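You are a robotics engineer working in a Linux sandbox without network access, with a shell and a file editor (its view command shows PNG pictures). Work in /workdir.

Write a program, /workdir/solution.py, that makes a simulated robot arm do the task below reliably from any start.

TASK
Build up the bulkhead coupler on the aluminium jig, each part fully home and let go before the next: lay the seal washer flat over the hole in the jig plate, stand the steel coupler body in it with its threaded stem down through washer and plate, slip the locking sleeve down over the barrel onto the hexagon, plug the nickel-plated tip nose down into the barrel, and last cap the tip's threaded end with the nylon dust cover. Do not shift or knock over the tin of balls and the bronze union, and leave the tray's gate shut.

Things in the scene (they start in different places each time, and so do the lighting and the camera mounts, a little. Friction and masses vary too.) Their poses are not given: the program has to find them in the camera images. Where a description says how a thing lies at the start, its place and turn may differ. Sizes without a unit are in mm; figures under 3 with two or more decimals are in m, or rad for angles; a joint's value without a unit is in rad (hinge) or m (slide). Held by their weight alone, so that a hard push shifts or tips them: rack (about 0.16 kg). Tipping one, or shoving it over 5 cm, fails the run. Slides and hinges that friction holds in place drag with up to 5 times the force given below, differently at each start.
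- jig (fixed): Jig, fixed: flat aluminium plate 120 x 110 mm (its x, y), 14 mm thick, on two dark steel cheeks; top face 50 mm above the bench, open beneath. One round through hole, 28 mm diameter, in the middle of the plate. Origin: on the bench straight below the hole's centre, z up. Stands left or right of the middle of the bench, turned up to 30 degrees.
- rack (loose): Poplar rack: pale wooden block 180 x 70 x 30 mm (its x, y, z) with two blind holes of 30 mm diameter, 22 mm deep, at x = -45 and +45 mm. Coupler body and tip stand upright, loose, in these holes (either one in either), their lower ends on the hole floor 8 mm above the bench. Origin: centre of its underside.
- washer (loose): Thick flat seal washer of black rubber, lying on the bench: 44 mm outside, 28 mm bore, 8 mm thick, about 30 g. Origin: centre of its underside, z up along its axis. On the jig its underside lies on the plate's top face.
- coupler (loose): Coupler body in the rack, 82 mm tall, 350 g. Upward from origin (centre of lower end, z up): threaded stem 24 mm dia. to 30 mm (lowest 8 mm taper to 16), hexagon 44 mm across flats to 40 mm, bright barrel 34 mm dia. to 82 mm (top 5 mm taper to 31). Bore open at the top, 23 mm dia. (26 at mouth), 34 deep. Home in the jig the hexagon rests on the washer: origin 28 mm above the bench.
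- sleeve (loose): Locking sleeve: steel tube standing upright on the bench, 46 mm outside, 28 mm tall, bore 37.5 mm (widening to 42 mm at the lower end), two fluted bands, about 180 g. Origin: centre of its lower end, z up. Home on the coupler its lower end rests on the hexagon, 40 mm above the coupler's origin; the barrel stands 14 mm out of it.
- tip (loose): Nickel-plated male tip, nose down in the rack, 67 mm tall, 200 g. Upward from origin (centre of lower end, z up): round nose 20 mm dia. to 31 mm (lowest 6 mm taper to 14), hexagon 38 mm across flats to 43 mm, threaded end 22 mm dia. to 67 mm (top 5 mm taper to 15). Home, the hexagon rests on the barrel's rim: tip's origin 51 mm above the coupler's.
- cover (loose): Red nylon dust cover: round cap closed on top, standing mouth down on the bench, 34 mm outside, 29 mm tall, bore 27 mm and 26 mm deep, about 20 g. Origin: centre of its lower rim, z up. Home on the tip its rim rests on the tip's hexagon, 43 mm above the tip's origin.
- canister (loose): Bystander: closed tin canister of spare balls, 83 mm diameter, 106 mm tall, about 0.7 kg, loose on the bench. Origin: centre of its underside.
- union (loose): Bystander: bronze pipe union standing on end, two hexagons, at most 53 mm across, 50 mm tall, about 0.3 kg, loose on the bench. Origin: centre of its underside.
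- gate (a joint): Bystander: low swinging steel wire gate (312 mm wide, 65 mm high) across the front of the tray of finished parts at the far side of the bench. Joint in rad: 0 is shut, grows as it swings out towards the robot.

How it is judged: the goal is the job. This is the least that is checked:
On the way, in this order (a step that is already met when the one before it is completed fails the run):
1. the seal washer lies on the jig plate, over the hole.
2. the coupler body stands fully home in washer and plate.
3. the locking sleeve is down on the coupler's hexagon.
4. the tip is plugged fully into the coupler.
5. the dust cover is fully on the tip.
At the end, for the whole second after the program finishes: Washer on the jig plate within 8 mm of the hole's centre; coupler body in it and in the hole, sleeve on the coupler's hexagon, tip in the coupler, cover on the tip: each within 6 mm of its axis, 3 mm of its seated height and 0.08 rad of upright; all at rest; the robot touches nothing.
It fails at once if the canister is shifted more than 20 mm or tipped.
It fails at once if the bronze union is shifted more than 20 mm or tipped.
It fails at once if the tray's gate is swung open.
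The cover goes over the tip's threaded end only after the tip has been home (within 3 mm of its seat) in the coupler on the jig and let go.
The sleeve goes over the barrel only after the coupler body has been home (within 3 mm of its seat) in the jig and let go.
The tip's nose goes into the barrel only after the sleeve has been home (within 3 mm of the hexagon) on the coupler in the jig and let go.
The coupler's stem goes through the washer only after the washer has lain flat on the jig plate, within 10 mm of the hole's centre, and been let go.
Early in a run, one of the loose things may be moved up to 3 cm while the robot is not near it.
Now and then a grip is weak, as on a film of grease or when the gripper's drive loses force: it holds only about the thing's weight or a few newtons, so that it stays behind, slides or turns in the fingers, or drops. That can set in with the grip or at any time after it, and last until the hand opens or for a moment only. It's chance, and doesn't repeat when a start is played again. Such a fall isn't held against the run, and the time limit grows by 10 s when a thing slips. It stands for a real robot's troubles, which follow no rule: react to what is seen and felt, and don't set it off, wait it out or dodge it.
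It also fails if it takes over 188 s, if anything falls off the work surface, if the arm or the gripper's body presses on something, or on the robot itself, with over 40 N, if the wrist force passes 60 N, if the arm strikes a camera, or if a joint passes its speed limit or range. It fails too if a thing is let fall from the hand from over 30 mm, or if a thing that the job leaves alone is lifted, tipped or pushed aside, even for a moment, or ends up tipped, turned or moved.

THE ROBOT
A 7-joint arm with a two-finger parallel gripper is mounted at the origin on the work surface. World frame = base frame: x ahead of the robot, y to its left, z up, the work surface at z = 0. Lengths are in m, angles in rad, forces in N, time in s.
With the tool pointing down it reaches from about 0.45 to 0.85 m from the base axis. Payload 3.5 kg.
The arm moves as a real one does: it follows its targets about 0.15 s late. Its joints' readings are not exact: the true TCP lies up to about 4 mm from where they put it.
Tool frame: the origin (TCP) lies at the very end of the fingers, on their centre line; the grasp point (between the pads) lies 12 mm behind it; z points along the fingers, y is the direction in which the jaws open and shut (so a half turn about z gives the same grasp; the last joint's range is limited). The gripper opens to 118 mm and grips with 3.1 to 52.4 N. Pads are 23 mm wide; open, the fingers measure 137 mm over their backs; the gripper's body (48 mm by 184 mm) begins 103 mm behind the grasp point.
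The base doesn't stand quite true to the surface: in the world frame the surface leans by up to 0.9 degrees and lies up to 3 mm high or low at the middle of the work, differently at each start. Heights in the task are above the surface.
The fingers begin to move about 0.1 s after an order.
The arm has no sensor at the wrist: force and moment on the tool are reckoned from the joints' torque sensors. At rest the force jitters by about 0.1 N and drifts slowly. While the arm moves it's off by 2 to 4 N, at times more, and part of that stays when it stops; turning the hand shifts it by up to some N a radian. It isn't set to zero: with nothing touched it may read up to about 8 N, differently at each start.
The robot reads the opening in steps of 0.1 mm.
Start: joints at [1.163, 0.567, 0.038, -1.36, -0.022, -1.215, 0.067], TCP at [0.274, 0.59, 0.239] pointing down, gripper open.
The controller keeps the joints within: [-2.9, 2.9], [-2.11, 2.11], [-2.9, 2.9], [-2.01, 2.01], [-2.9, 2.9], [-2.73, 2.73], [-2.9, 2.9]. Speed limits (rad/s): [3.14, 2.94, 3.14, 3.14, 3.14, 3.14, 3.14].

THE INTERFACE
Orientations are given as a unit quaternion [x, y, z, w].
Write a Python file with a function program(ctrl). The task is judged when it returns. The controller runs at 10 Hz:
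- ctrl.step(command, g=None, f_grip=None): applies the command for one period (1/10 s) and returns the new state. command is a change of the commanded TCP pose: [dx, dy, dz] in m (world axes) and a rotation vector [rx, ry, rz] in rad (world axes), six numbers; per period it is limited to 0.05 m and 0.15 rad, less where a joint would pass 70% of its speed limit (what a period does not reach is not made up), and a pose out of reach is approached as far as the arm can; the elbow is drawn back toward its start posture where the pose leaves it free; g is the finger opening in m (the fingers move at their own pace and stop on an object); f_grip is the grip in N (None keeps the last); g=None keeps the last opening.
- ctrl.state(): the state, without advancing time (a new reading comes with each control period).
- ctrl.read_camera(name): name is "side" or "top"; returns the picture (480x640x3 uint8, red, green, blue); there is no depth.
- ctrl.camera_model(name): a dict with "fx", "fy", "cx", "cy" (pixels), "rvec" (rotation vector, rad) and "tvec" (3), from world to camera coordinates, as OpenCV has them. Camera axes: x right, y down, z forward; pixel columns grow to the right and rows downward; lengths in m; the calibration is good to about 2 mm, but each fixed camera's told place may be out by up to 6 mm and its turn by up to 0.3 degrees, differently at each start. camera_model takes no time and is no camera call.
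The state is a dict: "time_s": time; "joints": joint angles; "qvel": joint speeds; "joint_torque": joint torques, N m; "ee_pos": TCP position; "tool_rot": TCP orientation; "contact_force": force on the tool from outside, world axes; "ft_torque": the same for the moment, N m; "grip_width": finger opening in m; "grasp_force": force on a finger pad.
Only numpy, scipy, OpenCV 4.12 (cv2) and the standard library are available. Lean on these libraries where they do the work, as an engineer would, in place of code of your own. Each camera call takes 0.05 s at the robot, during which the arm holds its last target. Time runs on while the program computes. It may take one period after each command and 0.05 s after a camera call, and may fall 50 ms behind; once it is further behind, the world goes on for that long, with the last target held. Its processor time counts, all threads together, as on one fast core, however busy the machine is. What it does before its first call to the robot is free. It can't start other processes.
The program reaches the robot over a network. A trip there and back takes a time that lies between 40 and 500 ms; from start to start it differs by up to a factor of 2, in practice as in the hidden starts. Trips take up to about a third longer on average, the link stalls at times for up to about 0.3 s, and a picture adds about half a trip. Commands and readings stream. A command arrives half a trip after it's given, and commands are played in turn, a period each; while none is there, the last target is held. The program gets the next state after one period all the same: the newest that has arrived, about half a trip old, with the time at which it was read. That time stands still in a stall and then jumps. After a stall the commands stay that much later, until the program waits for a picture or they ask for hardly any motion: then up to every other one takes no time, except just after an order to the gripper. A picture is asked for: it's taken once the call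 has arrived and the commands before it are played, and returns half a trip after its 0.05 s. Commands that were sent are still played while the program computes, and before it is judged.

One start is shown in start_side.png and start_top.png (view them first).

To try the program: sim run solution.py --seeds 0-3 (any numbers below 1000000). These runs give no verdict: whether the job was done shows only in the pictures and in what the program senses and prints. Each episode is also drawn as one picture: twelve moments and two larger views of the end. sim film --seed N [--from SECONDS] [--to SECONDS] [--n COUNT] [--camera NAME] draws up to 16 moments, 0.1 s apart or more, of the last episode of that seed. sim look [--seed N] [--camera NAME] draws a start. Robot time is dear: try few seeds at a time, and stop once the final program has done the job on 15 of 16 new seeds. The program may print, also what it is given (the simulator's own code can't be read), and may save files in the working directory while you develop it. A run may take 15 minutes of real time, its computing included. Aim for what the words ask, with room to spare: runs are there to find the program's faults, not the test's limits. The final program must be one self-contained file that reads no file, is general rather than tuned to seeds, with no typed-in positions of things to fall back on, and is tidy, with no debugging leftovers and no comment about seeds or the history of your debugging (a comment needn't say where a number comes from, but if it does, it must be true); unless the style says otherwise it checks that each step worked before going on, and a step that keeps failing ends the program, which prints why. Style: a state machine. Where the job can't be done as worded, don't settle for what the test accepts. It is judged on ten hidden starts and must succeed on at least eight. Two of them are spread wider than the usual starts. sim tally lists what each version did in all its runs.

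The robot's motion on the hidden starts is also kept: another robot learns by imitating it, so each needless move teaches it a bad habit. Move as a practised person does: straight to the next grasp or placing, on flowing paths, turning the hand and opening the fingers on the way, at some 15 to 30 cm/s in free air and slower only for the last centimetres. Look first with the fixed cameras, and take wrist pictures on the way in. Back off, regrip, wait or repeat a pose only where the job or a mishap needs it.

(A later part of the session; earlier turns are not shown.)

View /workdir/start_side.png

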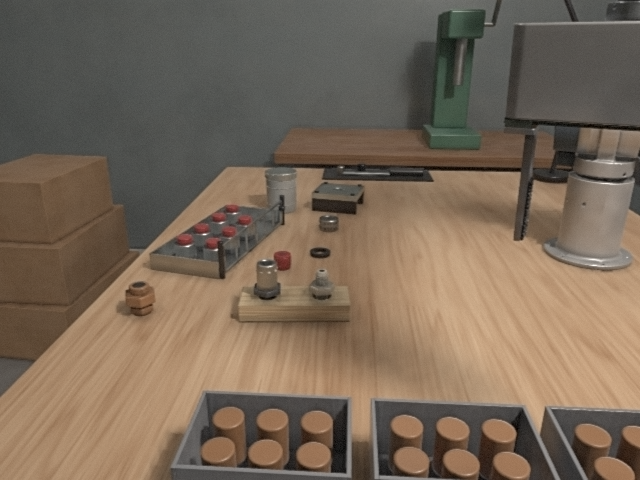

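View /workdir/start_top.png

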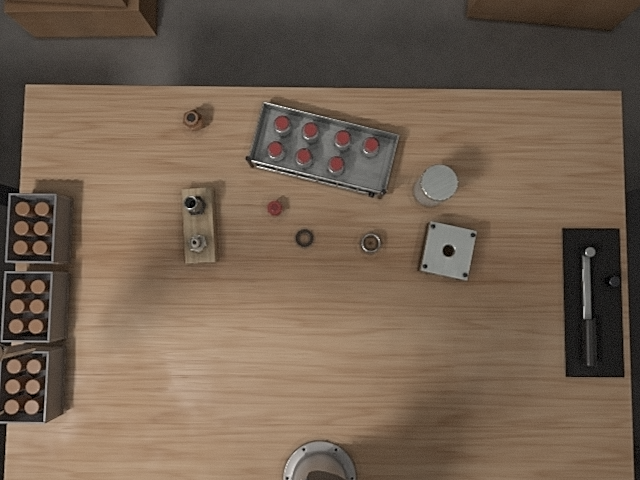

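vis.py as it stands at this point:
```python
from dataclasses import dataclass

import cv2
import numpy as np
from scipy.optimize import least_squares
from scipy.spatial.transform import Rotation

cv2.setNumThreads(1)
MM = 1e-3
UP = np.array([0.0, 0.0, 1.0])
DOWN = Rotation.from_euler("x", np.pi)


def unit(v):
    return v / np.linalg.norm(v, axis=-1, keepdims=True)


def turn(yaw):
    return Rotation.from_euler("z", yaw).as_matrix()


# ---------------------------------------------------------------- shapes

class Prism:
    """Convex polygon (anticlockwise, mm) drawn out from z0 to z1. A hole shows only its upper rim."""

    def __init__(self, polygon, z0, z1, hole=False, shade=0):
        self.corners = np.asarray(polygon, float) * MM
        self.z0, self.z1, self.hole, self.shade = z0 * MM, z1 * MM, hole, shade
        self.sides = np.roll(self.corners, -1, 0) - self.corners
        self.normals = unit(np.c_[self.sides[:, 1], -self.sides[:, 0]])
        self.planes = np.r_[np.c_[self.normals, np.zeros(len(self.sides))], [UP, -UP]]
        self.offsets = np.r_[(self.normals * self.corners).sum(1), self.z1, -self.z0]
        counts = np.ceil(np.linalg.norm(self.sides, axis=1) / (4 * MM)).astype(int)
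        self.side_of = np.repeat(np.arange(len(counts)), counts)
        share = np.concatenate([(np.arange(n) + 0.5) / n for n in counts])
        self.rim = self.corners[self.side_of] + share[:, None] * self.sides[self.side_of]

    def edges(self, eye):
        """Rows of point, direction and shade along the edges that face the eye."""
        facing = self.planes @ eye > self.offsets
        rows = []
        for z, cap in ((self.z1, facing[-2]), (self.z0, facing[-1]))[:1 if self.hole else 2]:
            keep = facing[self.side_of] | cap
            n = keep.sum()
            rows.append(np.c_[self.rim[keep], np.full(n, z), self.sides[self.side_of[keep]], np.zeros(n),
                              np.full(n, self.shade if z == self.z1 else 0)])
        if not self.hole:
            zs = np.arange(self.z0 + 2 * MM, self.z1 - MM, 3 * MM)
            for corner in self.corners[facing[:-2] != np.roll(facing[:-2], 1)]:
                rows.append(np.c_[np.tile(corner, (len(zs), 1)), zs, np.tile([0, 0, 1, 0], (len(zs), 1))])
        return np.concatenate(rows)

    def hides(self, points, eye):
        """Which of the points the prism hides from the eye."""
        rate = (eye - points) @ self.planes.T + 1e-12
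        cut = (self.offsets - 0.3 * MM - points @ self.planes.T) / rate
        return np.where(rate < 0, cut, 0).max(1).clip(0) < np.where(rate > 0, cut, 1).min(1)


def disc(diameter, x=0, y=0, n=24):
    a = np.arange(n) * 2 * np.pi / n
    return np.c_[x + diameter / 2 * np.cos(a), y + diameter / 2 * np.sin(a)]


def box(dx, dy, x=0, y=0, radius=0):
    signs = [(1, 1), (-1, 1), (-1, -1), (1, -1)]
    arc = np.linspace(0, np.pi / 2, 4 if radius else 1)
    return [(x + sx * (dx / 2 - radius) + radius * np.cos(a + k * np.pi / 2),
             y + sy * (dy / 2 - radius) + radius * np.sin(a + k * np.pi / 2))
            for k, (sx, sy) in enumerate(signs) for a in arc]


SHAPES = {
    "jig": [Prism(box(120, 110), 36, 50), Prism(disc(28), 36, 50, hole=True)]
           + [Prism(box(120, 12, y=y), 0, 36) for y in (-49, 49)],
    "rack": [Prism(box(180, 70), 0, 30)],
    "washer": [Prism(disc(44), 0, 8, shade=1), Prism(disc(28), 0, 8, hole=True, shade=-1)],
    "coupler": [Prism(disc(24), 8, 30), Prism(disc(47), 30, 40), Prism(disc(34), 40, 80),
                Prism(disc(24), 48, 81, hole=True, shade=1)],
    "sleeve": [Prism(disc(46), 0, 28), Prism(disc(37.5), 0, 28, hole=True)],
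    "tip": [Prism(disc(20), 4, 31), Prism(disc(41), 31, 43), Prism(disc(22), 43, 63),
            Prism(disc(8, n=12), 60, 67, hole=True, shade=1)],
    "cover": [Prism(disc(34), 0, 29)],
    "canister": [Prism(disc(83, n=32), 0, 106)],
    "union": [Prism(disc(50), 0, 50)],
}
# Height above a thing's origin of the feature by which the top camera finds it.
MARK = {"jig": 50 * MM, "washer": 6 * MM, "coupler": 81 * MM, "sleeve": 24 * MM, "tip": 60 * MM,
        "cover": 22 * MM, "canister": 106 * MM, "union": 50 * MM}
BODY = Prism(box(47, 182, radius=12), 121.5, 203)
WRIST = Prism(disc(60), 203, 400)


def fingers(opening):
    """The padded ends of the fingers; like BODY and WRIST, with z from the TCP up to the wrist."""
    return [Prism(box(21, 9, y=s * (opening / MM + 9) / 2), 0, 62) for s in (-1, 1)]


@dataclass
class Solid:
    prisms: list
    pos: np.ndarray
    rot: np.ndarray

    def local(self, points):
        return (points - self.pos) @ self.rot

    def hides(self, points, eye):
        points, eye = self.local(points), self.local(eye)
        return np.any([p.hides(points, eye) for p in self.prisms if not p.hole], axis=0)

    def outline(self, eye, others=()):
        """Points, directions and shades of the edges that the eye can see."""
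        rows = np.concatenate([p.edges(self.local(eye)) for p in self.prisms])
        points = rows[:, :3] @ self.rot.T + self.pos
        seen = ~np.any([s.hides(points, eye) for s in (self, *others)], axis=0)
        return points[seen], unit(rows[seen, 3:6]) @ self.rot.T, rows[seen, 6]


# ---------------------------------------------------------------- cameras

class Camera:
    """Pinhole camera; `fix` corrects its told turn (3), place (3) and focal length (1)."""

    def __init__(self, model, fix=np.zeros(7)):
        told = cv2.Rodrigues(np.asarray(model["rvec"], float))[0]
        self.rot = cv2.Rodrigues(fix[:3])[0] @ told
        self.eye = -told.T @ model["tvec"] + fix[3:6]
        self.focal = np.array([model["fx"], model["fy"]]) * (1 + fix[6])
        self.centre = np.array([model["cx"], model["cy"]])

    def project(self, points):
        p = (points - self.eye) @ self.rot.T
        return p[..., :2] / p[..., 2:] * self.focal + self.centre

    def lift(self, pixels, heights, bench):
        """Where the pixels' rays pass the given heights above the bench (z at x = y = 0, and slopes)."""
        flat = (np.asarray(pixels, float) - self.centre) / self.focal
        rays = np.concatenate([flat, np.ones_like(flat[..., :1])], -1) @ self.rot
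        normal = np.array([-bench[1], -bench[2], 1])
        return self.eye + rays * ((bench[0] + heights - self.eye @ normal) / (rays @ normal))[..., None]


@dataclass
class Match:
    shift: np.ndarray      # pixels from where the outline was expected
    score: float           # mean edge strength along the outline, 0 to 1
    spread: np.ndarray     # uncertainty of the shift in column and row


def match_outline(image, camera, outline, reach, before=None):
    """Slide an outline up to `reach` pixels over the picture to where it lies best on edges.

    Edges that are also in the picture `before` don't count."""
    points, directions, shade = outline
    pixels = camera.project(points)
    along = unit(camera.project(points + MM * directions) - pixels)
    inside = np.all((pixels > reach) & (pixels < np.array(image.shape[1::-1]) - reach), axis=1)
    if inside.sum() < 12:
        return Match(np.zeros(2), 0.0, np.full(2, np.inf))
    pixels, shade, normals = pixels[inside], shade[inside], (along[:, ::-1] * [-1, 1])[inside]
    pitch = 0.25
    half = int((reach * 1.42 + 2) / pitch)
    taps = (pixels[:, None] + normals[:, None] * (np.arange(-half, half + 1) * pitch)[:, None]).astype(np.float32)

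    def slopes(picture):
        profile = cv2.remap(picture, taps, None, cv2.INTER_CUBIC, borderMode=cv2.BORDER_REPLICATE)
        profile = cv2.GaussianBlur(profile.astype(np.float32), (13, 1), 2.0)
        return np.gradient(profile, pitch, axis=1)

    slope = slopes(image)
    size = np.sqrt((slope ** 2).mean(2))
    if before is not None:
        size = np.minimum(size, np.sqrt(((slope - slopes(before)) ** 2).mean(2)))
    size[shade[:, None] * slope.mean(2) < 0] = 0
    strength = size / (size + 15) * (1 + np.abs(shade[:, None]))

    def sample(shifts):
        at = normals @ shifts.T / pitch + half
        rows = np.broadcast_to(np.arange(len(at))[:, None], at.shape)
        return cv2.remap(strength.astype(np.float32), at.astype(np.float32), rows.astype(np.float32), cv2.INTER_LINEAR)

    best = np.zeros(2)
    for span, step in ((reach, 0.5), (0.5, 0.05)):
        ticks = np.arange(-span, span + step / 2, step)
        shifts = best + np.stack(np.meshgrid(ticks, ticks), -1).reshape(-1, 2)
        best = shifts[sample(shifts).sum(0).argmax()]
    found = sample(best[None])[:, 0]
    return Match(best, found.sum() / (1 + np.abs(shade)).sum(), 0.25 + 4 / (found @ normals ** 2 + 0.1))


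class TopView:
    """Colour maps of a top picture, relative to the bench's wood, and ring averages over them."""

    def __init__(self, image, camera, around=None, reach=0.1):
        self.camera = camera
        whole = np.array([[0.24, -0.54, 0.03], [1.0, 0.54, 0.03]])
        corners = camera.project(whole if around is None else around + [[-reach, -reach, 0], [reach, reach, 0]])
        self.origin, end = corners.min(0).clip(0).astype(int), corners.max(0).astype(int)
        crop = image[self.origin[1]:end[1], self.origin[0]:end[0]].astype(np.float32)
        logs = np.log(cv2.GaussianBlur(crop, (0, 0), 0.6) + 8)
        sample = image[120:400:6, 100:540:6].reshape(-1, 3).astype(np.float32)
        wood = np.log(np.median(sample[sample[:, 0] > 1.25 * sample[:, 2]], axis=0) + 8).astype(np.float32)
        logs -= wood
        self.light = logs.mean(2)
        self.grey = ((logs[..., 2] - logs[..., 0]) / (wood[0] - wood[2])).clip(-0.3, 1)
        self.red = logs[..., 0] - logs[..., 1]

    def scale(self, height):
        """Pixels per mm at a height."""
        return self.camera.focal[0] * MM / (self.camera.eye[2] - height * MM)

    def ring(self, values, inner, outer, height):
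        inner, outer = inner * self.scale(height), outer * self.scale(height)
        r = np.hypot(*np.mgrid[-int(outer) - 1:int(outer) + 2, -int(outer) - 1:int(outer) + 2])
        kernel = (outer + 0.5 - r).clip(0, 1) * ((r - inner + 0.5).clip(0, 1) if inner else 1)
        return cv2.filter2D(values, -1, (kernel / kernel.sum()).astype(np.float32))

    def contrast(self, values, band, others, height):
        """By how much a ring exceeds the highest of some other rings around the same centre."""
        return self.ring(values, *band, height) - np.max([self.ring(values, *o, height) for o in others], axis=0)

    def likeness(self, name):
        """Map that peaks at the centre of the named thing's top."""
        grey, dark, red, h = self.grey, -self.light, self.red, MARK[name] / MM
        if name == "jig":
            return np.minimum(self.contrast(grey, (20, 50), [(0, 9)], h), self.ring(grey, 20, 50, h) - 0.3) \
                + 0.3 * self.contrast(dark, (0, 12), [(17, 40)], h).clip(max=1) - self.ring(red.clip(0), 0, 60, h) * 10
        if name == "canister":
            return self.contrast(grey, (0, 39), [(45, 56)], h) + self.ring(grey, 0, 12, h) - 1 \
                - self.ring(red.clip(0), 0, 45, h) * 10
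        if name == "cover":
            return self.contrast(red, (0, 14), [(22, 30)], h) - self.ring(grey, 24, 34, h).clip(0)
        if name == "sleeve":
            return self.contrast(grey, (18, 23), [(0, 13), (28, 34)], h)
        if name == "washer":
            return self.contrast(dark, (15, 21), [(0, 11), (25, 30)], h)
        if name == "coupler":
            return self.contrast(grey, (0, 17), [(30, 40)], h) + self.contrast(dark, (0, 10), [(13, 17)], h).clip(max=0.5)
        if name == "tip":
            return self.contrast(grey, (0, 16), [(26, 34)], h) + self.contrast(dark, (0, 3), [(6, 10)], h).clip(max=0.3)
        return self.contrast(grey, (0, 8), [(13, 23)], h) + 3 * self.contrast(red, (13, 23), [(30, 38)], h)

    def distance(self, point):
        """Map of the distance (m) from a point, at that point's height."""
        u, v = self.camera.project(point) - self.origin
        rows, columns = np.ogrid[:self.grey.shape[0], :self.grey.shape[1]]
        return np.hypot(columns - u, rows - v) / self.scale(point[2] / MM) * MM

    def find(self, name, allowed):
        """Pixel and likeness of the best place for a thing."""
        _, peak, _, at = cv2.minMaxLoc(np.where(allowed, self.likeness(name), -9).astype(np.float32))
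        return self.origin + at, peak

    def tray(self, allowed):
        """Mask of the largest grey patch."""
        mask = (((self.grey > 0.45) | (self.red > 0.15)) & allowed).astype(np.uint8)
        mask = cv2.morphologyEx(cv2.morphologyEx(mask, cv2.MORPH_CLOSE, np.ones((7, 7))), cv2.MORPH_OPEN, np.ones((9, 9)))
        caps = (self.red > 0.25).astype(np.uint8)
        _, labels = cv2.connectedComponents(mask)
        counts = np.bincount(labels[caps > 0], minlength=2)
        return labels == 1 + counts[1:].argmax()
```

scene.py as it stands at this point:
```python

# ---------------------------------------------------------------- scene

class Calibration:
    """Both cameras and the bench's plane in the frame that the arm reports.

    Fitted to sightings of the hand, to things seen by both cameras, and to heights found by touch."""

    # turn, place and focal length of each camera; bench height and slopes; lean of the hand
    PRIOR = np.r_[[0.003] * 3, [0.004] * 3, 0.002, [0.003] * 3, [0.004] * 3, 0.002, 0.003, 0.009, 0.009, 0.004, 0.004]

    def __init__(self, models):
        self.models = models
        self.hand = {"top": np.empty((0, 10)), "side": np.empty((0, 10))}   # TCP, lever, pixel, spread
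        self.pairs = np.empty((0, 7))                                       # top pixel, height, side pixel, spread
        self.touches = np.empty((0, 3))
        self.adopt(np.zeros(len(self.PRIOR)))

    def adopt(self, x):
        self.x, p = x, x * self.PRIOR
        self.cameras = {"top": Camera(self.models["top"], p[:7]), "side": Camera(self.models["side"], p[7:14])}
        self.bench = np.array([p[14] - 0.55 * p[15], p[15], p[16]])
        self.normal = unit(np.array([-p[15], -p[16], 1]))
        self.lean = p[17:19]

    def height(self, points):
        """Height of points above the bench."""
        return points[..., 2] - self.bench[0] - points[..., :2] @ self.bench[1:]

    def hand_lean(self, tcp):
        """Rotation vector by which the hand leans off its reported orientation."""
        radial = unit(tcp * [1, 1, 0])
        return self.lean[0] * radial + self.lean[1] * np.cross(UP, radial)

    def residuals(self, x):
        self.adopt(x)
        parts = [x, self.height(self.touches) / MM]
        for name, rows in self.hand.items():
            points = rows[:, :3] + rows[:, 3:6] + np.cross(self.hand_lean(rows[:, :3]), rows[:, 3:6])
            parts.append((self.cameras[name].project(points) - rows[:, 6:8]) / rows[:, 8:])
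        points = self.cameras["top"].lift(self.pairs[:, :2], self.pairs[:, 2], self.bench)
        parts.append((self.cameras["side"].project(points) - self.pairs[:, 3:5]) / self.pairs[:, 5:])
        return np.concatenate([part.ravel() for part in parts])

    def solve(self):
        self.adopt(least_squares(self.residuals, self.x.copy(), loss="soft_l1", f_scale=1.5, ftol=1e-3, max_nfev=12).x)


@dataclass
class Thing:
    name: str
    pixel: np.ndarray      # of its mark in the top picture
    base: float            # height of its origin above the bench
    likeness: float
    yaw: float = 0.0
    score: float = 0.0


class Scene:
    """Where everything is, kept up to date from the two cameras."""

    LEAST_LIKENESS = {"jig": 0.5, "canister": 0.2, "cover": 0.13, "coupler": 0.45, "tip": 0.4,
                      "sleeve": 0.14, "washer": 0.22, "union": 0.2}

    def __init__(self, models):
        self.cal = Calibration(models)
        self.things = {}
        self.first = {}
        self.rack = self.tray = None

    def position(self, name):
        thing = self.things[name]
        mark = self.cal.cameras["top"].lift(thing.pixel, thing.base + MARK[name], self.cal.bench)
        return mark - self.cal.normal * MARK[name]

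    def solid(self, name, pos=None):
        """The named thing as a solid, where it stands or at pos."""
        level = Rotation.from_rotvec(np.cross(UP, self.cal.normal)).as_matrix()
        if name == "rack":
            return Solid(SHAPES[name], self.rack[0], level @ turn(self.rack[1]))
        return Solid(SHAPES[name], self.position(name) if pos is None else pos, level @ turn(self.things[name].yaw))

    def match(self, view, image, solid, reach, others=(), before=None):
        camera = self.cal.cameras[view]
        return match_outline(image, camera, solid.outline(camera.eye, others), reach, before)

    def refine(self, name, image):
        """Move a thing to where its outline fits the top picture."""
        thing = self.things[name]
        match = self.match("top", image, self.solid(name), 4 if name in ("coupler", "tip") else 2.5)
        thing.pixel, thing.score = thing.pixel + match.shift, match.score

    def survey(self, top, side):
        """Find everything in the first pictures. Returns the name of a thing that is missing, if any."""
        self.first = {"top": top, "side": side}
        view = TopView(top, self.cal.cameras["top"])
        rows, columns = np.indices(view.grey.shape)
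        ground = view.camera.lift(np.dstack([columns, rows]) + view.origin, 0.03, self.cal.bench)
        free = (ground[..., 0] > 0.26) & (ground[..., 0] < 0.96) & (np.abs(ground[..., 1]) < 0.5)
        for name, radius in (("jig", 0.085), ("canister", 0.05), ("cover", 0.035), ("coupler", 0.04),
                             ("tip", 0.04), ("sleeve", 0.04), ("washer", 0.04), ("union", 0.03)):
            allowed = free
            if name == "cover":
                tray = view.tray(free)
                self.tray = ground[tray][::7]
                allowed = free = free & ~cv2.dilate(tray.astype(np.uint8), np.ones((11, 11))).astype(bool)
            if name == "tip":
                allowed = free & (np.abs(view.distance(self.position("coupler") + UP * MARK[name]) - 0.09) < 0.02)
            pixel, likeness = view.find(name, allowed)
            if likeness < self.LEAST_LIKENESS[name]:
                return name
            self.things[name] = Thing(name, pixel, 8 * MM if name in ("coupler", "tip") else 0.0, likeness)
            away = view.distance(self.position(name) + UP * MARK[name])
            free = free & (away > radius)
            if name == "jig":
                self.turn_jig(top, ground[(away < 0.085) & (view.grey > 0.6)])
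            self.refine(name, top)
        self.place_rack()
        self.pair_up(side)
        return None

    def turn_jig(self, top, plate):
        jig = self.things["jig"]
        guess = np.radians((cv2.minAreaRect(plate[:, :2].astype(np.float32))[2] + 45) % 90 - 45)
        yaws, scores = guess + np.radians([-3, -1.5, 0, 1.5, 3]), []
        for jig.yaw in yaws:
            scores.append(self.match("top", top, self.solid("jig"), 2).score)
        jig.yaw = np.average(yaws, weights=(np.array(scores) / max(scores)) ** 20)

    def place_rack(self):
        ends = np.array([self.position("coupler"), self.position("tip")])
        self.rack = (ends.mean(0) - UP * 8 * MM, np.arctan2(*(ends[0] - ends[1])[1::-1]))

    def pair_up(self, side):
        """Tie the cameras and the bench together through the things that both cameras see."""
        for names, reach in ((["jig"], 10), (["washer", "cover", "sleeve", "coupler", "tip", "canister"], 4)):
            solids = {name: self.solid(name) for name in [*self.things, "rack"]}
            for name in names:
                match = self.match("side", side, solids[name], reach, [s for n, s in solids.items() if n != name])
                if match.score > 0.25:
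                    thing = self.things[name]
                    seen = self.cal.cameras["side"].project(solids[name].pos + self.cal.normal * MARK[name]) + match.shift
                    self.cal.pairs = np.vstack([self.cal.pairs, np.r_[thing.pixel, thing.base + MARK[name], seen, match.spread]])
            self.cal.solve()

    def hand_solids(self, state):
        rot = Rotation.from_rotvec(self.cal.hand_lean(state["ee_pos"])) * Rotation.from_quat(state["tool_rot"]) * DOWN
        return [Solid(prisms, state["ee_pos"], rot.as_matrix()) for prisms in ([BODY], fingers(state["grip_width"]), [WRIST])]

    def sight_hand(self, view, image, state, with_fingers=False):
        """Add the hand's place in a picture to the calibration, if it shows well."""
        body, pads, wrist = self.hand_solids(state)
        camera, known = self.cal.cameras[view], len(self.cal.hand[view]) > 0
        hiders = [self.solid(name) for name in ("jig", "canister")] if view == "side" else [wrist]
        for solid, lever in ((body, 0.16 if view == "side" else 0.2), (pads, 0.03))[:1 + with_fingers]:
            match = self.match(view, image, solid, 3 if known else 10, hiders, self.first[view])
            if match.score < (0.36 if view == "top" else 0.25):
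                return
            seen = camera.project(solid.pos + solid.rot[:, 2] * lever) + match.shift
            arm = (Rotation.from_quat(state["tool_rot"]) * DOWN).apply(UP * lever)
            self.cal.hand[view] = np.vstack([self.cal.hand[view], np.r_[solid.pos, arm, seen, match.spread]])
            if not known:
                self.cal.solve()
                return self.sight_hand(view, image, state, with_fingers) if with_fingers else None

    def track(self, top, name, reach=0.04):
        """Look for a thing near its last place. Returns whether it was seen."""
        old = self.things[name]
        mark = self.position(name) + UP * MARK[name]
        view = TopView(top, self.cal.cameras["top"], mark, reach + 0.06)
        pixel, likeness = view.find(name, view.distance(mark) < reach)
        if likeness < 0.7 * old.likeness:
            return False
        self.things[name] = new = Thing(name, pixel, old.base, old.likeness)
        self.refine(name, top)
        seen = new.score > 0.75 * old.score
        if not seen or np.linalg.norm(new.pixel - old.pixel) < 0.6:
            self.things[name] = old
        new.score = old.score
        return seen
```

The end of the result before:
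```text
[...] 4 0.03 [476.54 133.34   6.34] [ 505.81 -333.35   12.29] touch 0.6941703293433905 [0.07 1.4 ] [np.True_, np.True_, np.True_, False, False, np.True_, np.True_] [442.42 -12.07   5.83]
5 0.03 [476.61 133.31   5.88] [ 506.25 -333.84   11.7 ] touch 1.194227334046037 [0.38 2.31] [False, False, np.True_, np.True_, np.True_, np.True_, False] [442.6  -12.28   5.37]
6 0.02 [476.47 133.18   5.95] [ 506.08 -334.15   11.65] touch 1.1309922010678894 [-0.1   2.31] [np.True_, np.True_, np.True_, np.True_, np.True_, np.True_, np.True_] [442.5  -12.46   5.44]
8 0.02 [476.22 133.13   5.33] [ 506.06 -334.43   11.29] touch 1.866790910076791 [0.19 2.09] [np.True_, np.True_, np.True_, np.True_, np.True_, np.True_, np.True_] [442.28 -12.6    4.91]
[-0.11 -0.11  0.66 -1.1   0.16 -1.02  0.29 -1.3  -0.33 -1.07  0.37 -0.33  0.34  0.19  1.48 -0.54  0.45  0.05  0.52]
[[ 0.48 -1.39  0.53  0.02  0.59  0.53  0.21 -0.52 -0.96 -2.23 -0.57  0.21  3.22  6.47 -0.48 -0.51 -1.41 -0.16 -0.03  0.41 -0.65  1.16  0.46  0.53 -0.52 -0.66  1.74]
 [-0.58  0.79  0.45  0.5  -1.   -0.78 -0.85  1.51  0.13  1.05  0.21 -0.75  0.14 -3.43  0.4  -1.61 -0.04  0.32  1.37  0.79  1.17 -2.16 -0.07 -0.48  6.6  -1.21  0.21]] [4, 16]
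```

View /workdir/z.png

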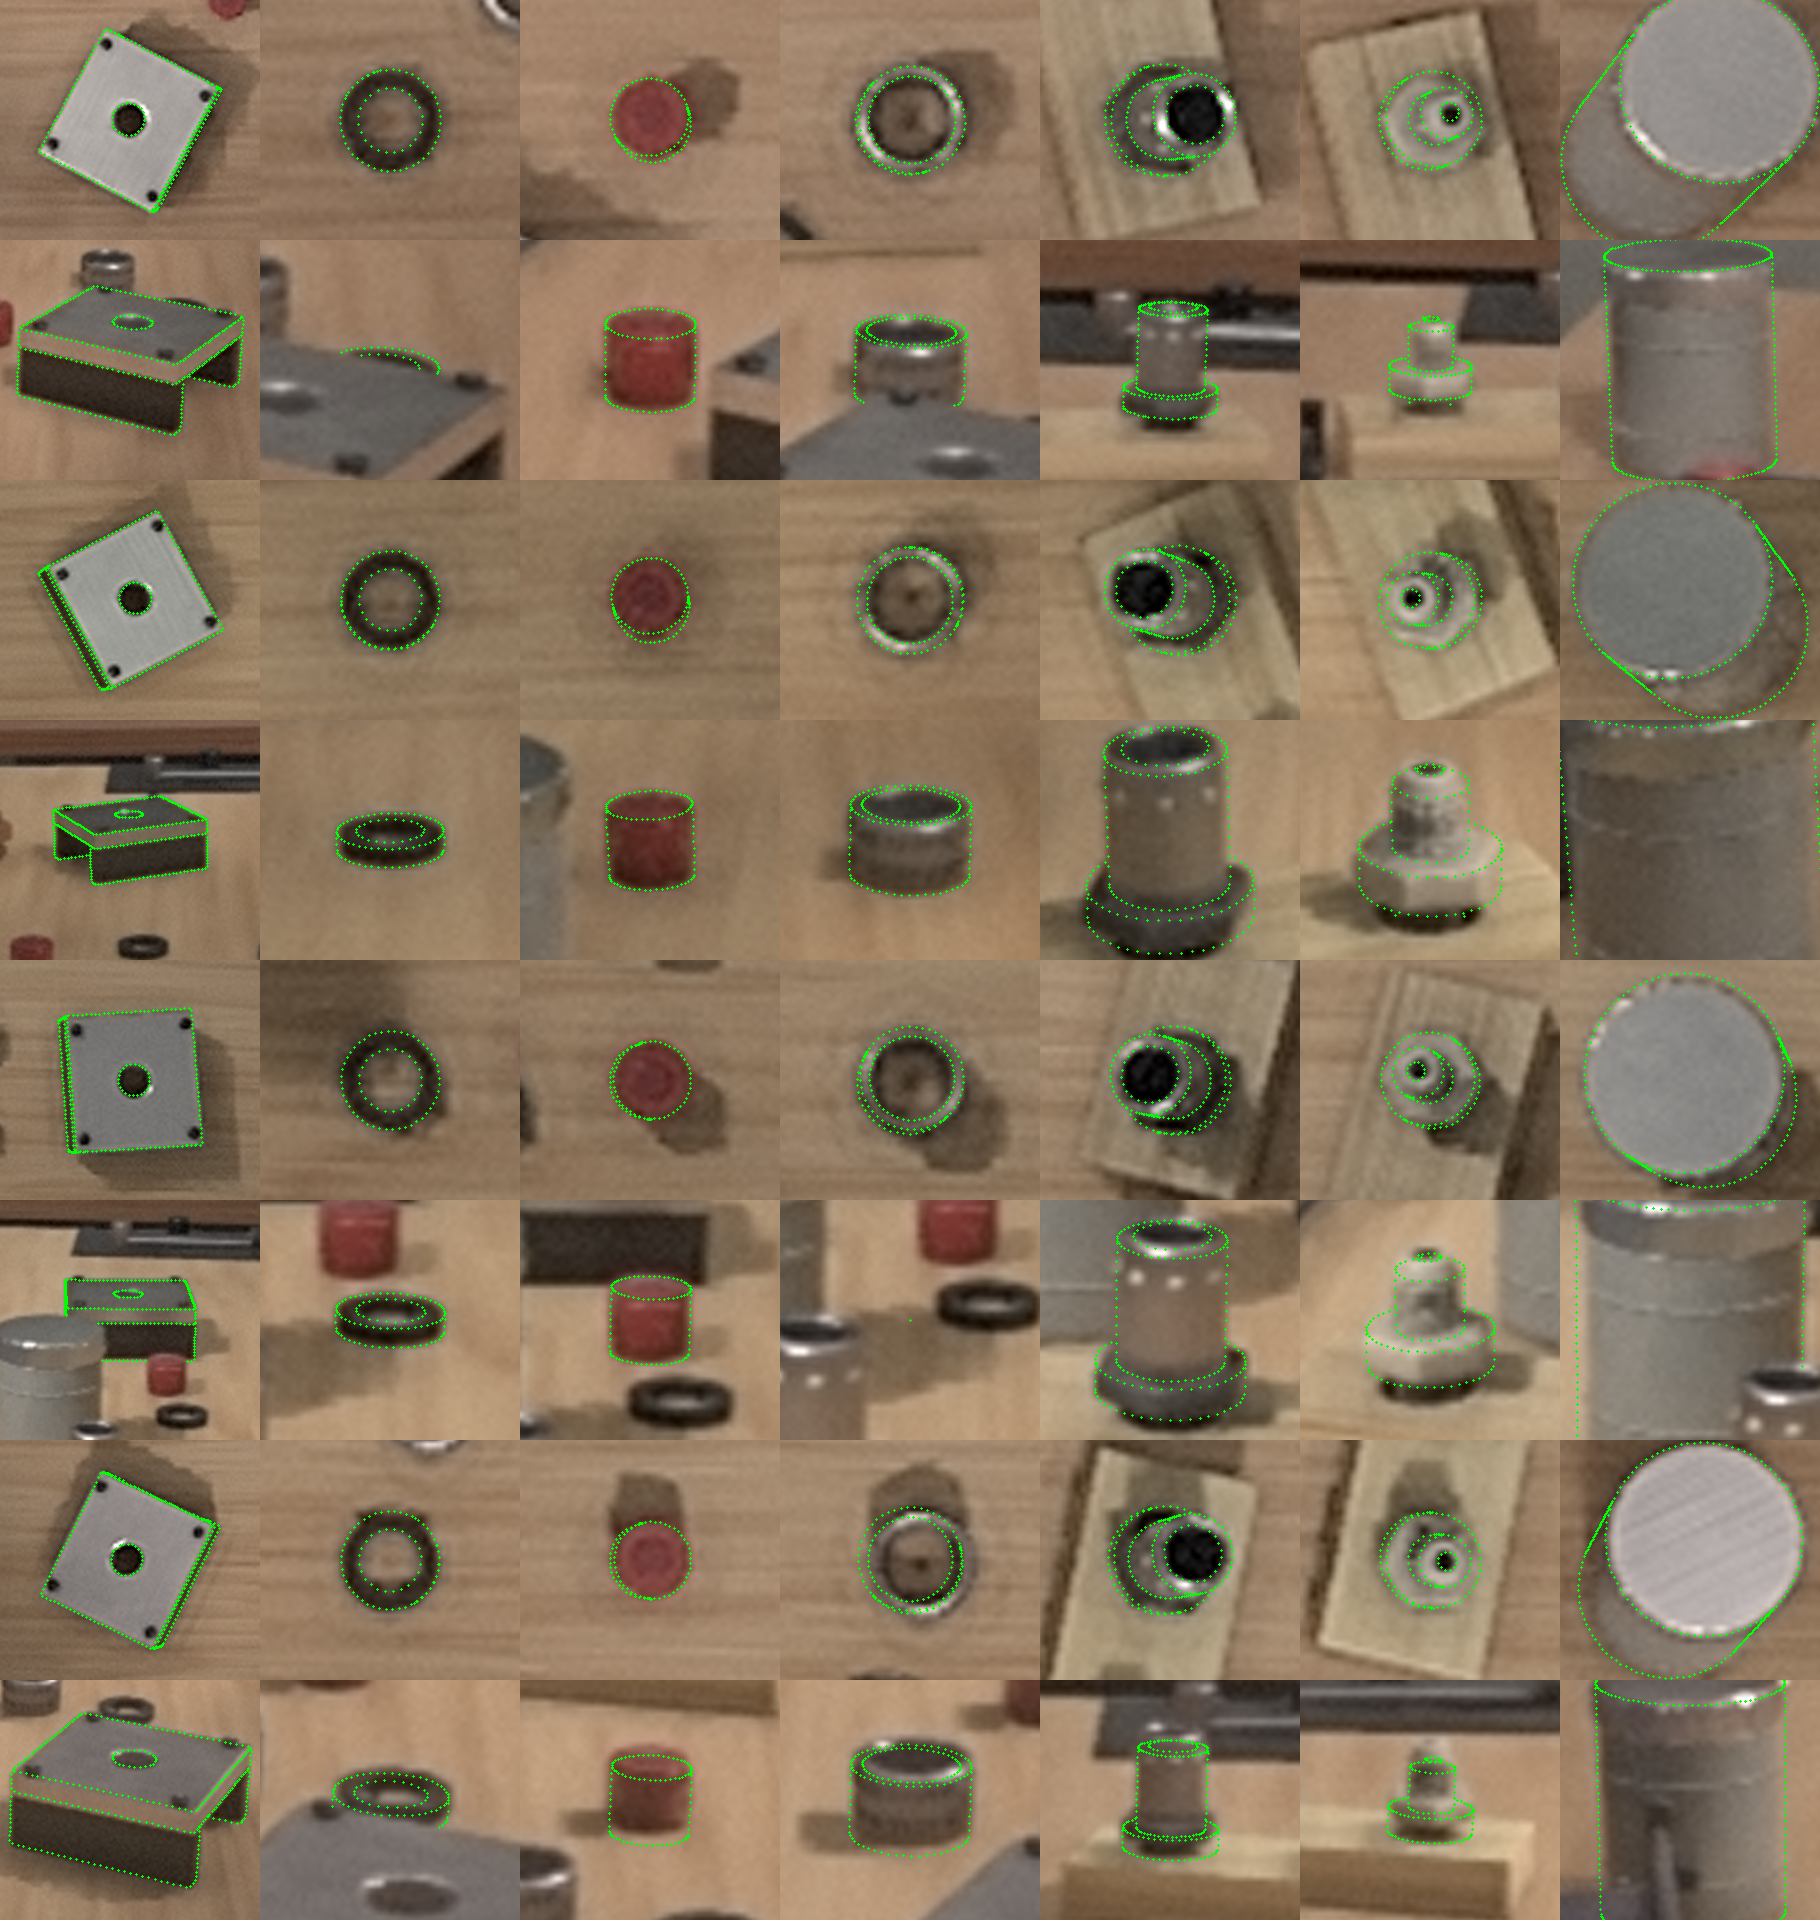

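```bash
cd /workdir; python3 - <<'E'
s=open('vis.py').read()
a=s.index("    def edges(self, eye):");b=s.index("    def hides(self, points, eye):\n        \"\"\"Which")
s=s[:a]+'''    def edges(self, eye):
        """Rows of point, direction and way towards the lighter side (or zero) along the edges that face the eye."""
        facing = self.planes @ eye > self.offsets
        wall = facing[self.side_of]
        rows = []
        for z, cap in ((self.z1, facing[-2]), (self.z0, facing[-1]))[:1 if self.hole else 2]:
            keep = wall ^ cap if self.shade and not self.hole else wall | cap
            rows.append(np.c_[self.rim[keep], np.full(keep.sum(), z), self.sides[self.side_of[keep]], np.zeros(keep.sum())])
        if not self.hole:
            zs = np.arange(self.z0 + 2 * MM, self.z1 - MM, 3 * MM)
            for corner in self.corners[facing[:-2] != np.roll(facing[:-2], 1)]:
                rows.append(np.c_[np.tile(corner, (len(zs), 1)), zs, np.tile(UP, (len(zs), 1))])
        rows = np.concatenate(rows)
        middle = np.r_[self.corners.mean(0), self.z1 if self.hole else (self.z0 + self.z1) / 2]
        return np.c_[rows, self.shade * (rows[:, :3] - middle)]

'''+s[b:]
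s=s.replace('''"""Convex polygon (anticlockwise, mm) drawn out from z0 to z1. A hole shows only its upper rim."""''','''"""Convex polygon (anticlockwise, mm) drawn out from z0 to z1.

    A hole shows only its upper rim. Shade is 1 if it looks darker than its surroundings, -1 if lighter."""''')
s=s.replace("unit(rows[seen, 3:6]) @ self.rot.T, rows[seen, 6]","unit(rows[seen, 3:6]) @ self.rot.T, rows[seen, 6:] @ self.rot.T")
s=s.replace('"""Points, directions and shades of the edges that the eye can see."""','"""The edges that the eye can see, as the three column groups of Prism.edges."""')
s=s.replace("points, directions, shade = outline","points, directions, lighter = outline")
s=s.replace('''    inside = np.all(''','''    normals = along[:, ::-1] * [-1, 1]
    shade = np.sign(((camera.project(points + lighter) - pixels) * normals).sum(1))
    inside = np.all(''').replace("(along[:, ::-1] * [-1, 1])[inside]","normals[inside]")
s=s.replace("Prism(box(120, 12, y=y), 0, 36)","Prism(box(120, 12, y=y), 0, 36, shade=1)")
s=s.replace("Prism(disc(34), 0, 29)","Prism(disc(34), 0, 29, shade=1)").replace("Prism(disc(47), 30, 40)","Prism(disc(47), 30, 40, shade=1)")
s=s.replace('"sleeve": 24 * MM','"sleeve": 27 * MM')
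s=s.replace('''        _, peak, _, at = cv2.minMaxLoc(np.where(allowed, self.likeness(name), -9).astype(np.float32))
        return self.origin + at, peak
''','''        values = self.likeness(name).astype(np.float32)
        _, peak, _, at = cv2.minMaxLoc(values, allowed.astype(np.uint8))
        patch = (cv2.getRectSubPix(values, (5, 5), at) - 0.6 * peak).clip(1e-9)
        return self.origin + at + (np.mgrid[-2:3, -2:3][::-1] * patch).sum((1, 2)) / patch.sum(), peak
''')
open('vis.py','w').write(s)
s=open('scene.py').read()
s=s.replace('''4 if name in ("coupler", "tip") else 2.5)''','''{"coupler": 4, "tip": 4, "sleeve": 0}.get(name, 2))''')
s=s.replace('''((["jig"], 10), (["washer", "cover", "sleeve", "coupler", "tip", "canister"], 4))''','''((["jig"], 10), (["washer", "cover", "canister"], 5), (["sleeve", "coupler", "tip"], 1.5))''')
s=s.replace("match.score > 0.25:\n                    thing","match.score > 0.3:\n                    thing")
open('scene.py','w').write(s)
E
cat vis.py scene.py > vs.py; python3 t6.py
```

View /workdir/z.png

```text
None 0.63 bench [ 0.08 -2.69 10.28] sc [0.52 0.47 0.5  0.63 0.51 0.62 0.65 0.36] rack 0.0922
     [(50, 0.1, 0.2), (6, 0.5, -0.4), (22, -0.7, -0.3), (106, 0.3, 0.1), (27, 0.4, 0.2), (89, -0.0, 0.0), (68, -0.5, -0.1)]
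None 0.57 bench [  0.85 -15.45  -2.33] sc [0.64 0.4  0.55 0.57 0.53 0.56 0.68 0.4 ] rack 0.0892
     [(50, 0.0, 0.0), (6, -0.3, -0.5), (22, -0.2, -0.1), (106, -0.1, 0.2), (27, 0.4, 0.5), (89, 0.2, -0.2), (68, -0.1, 0.1)]
None 0.48 bench [-0.25 11.76 -0.26] sc [0.56 0.5  0.46 0.59 0.53 0.58 0.6  0.37] rack 0.0885
     [(50, 0.0, 0.3), (6, -0.1, -0.5), (22, 0.3, 0.2), (106, -0.7, -0.5), (89, -0.1, 0.0), (68, 1.1, 0.4)]
None 0.52 bench [ -0.39 -11.83  -1.92] sc [0.56 0.55 0.4  0.64 0.54 0.56 0.67 0.29] rack 0.0897
     [(50, -0.1, -0.0), (6, -0.0, -0.4), (22, -0.0, 0.0), (106, -0.5, -0.2), (27, 0.2, 0.4), (89, 0.5, -0.3), (68, 0.0, 0.8)]
None 0.56 bench [-0.23  5.91 14.03] sc [0.58 0.5  0.51 0.63 0.46 0.56 0.68 0.34] rack 0.0921
     [(50, -0.1, -0.0), (6, -0.3, -0.3), (22, 0.3, -0.4), (106, 0.1, 0.3), (27, 0.1, 0.3), (89, -0.2, -0.2), (68, 0.6, 0.3)]
None 0.55 bench [ 0.53 -3.32 11.35] sc [0.59 0.41 0.51 0.57 0.51 0.55 0.71 0.33] rack 0.0912
     [(50, 0.1, -0.0), (6, 0.4, -0.5), (22, -0.1, 0.1), (106, -0.2, 0.2), (27, 0.1, -0.1), (89, -0.0, 0.1), (68, -0.2, 0.0)]
None 0.56 bench [ 0.53 -2.67  3.05] sc [0.56 0.42 0.35 0.55 0.53 0.53 0.61 0.34] rack 0.0906
     [(50, 0.1, 0.2), (6, 0.1, -0.3), (22, -0.2, 0.4), (106, 0.1, 0.1), (27, -0.0, -0.4), (89, -0.1, 0.2), (68, -0.0, -0.2)]
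None 0.55 bench [-1.9  -7.56 -2.79] sc [0.69 0.42 0.41 0.67 0.52 0.65 0.57 0.34] rack 0.089
     [(50, 0.4, 0.1), (6, -0.1, -0.1), (22, 0.0, -0.4), (106, -0.2, -0.1), (27, -0.1, 0.6), (89, -0.0, -0.2), (68, -0.1, 0.1)]
None 0.59 bench [ 0.53 -0.8  12.57] sc [0.61 0.58 0.54 0.61 0.47 0.64 0.65 0.33] rack 0.0911
     [(50, -0.1, 0.2), (6, -0.0, -0.3), (22, 0.4, -0.1), (106, 0.0, 0.1), (27, 0.1, 0.0), (89, 0.0, -0.0), (68, -0.4, 0.1)]
None 0.51 bench [ 1.29 -5.19 -0.23] sc [0.61 0.45 0.47 0.55 0.57 0.63 0.67 0.32] rack 0.0901
     [(50, -0.1, 0.2), (6, -0.0, -0.4), (22, -0.9, -0.2), (106, 0.4, 0.2), (27, -0.1, -0.3), (89, 0.2, -0.0), (68, 0.0, 0.8)]
None 0.53 bench [-0.79 -6.6   3.97] sc [0.56 0.44 0.37 0.55 0.48 0.48 0.61 0.38] rack 0.088
     [(50, -0.0, 0.1), (6, -0.1, -0.2), (22, 0.0, -0.0), (106, -0.1, -0.1), (27, 0.3, 0.2), (89, 0.1, -0.2), (68, -0.3, 0.2)]
None 0.57 bench [ 0.4   7.26 -0.49] sc [0.59 0.45 0.5  0.6  0.58 0.61 0.7  0.4 ] rack 0.0904
     [(50, -0.1, -0.2), (6, -0.2, -0.4), (22, -0.1, 0.1), (106, 0.1, 0.5), (27, 0.2, -0.0), (89, -0.0, -0.0), (68, 0.2, 0.3)]
7 0.2 [474.99 130.53   4.08] [ 506.76 -337.44    7.66] touch 1.917599751288427 [1.3  2.16] [np.True_, np.True_, np.True_, np.True_, np.True_, np.True_, np.True_] [442.26 -13.83   2.81]
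2 0.04 [475.64 132.     4.61] [ 507.21 -334.24    7.33] touch 1.0824118666010658 [1.06 4.43] [False, np.True_, np.True_, np.True_, np.True_, np.True_, np.True_] [443.08 -11.84   3.1 ]
1 0.02 [475.64 131.76   4.76] [ 507.39 -334.29    7.48] touch 0.9782153498333039 [1.8  3.29] [False, False, np.True_, np.True_, np.True_, np.True_, np.True_] [443.18 -12.04   3.27]
3 0.02 [475.55 131.53   5.09] [ 506.88 -333.99    9.16] touch 0.9798187357250642 [1.81 1.64] [np.True_, np.True_, np.True_, False, np.True_, np.True_, np.True_] [442.9  -12.05   3.9 ]
4 0.03 [475.61 131.67   5.27] [ 506.71 -333.53   10.18] touch 0.9274798049658862 [0.6  1.38] [np.True_, np.True_, np.True_, False, False, np.True_, np.True_] [442.81 -11.78   4.25]
5 0.03 [476.06 131.46   4.82] [ 507.56 -333.73   10.57] touch 1.4854387936672468 [0.94 0.55] [False, False, np.True_, np.True_, np.True_, np.True_, False] [443.28 -12.01   3.95]
6 0.02 [475.85 131.34   4.98] [ 507.28 -334.05   10.53] touch 1.3504184761670242 [0.3  0.72] [np.True_, np.True_, np.True_, np.True_, np.True_, np.True_, np.True_] [443.16 -12.18   4.1 ]
8 0.02 [475.58 131.51   4.85] [ 507.07 -334.     10.41] touch 1.5862489156360657 [-0.28  0.46] [np.True_, np.True_, np.True_, np.True_, np.True_, np.True_, np.True_] [442.92 -12.05   4.01]
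[-0.64 -0.07  0.6  -1.43  0.19 -1.27  0.42 -1.69 -0.07 -2.07  0.18 -0.19  0.14 -0.04  1.43  0.23  0.6  -0.07  0.12]
[[ 0.35 -1.23  0.73 -0.15  0.28  0.33  0.38 -0.98 -1.2  -2.87 -0.55  0.02  3.1   5.63 -0.18 -0.52 -1.85 -0.14 -0.14  0.92  0.97  0.61 -1.14  1.53  0.71 -0.2  -0.49]
 [ 0.03  1.24  0.78 -0.08 -0.6  -0.44 -0.92  2.28  0.19  0.93  0.55  0.27  0.36 -2.29 -3.59 -1.21  0.48  0.22  0.37  0.82  0.83 -1.04 -0.68  0.59  0.62  0.01 -0.28]] [4, 16]
```

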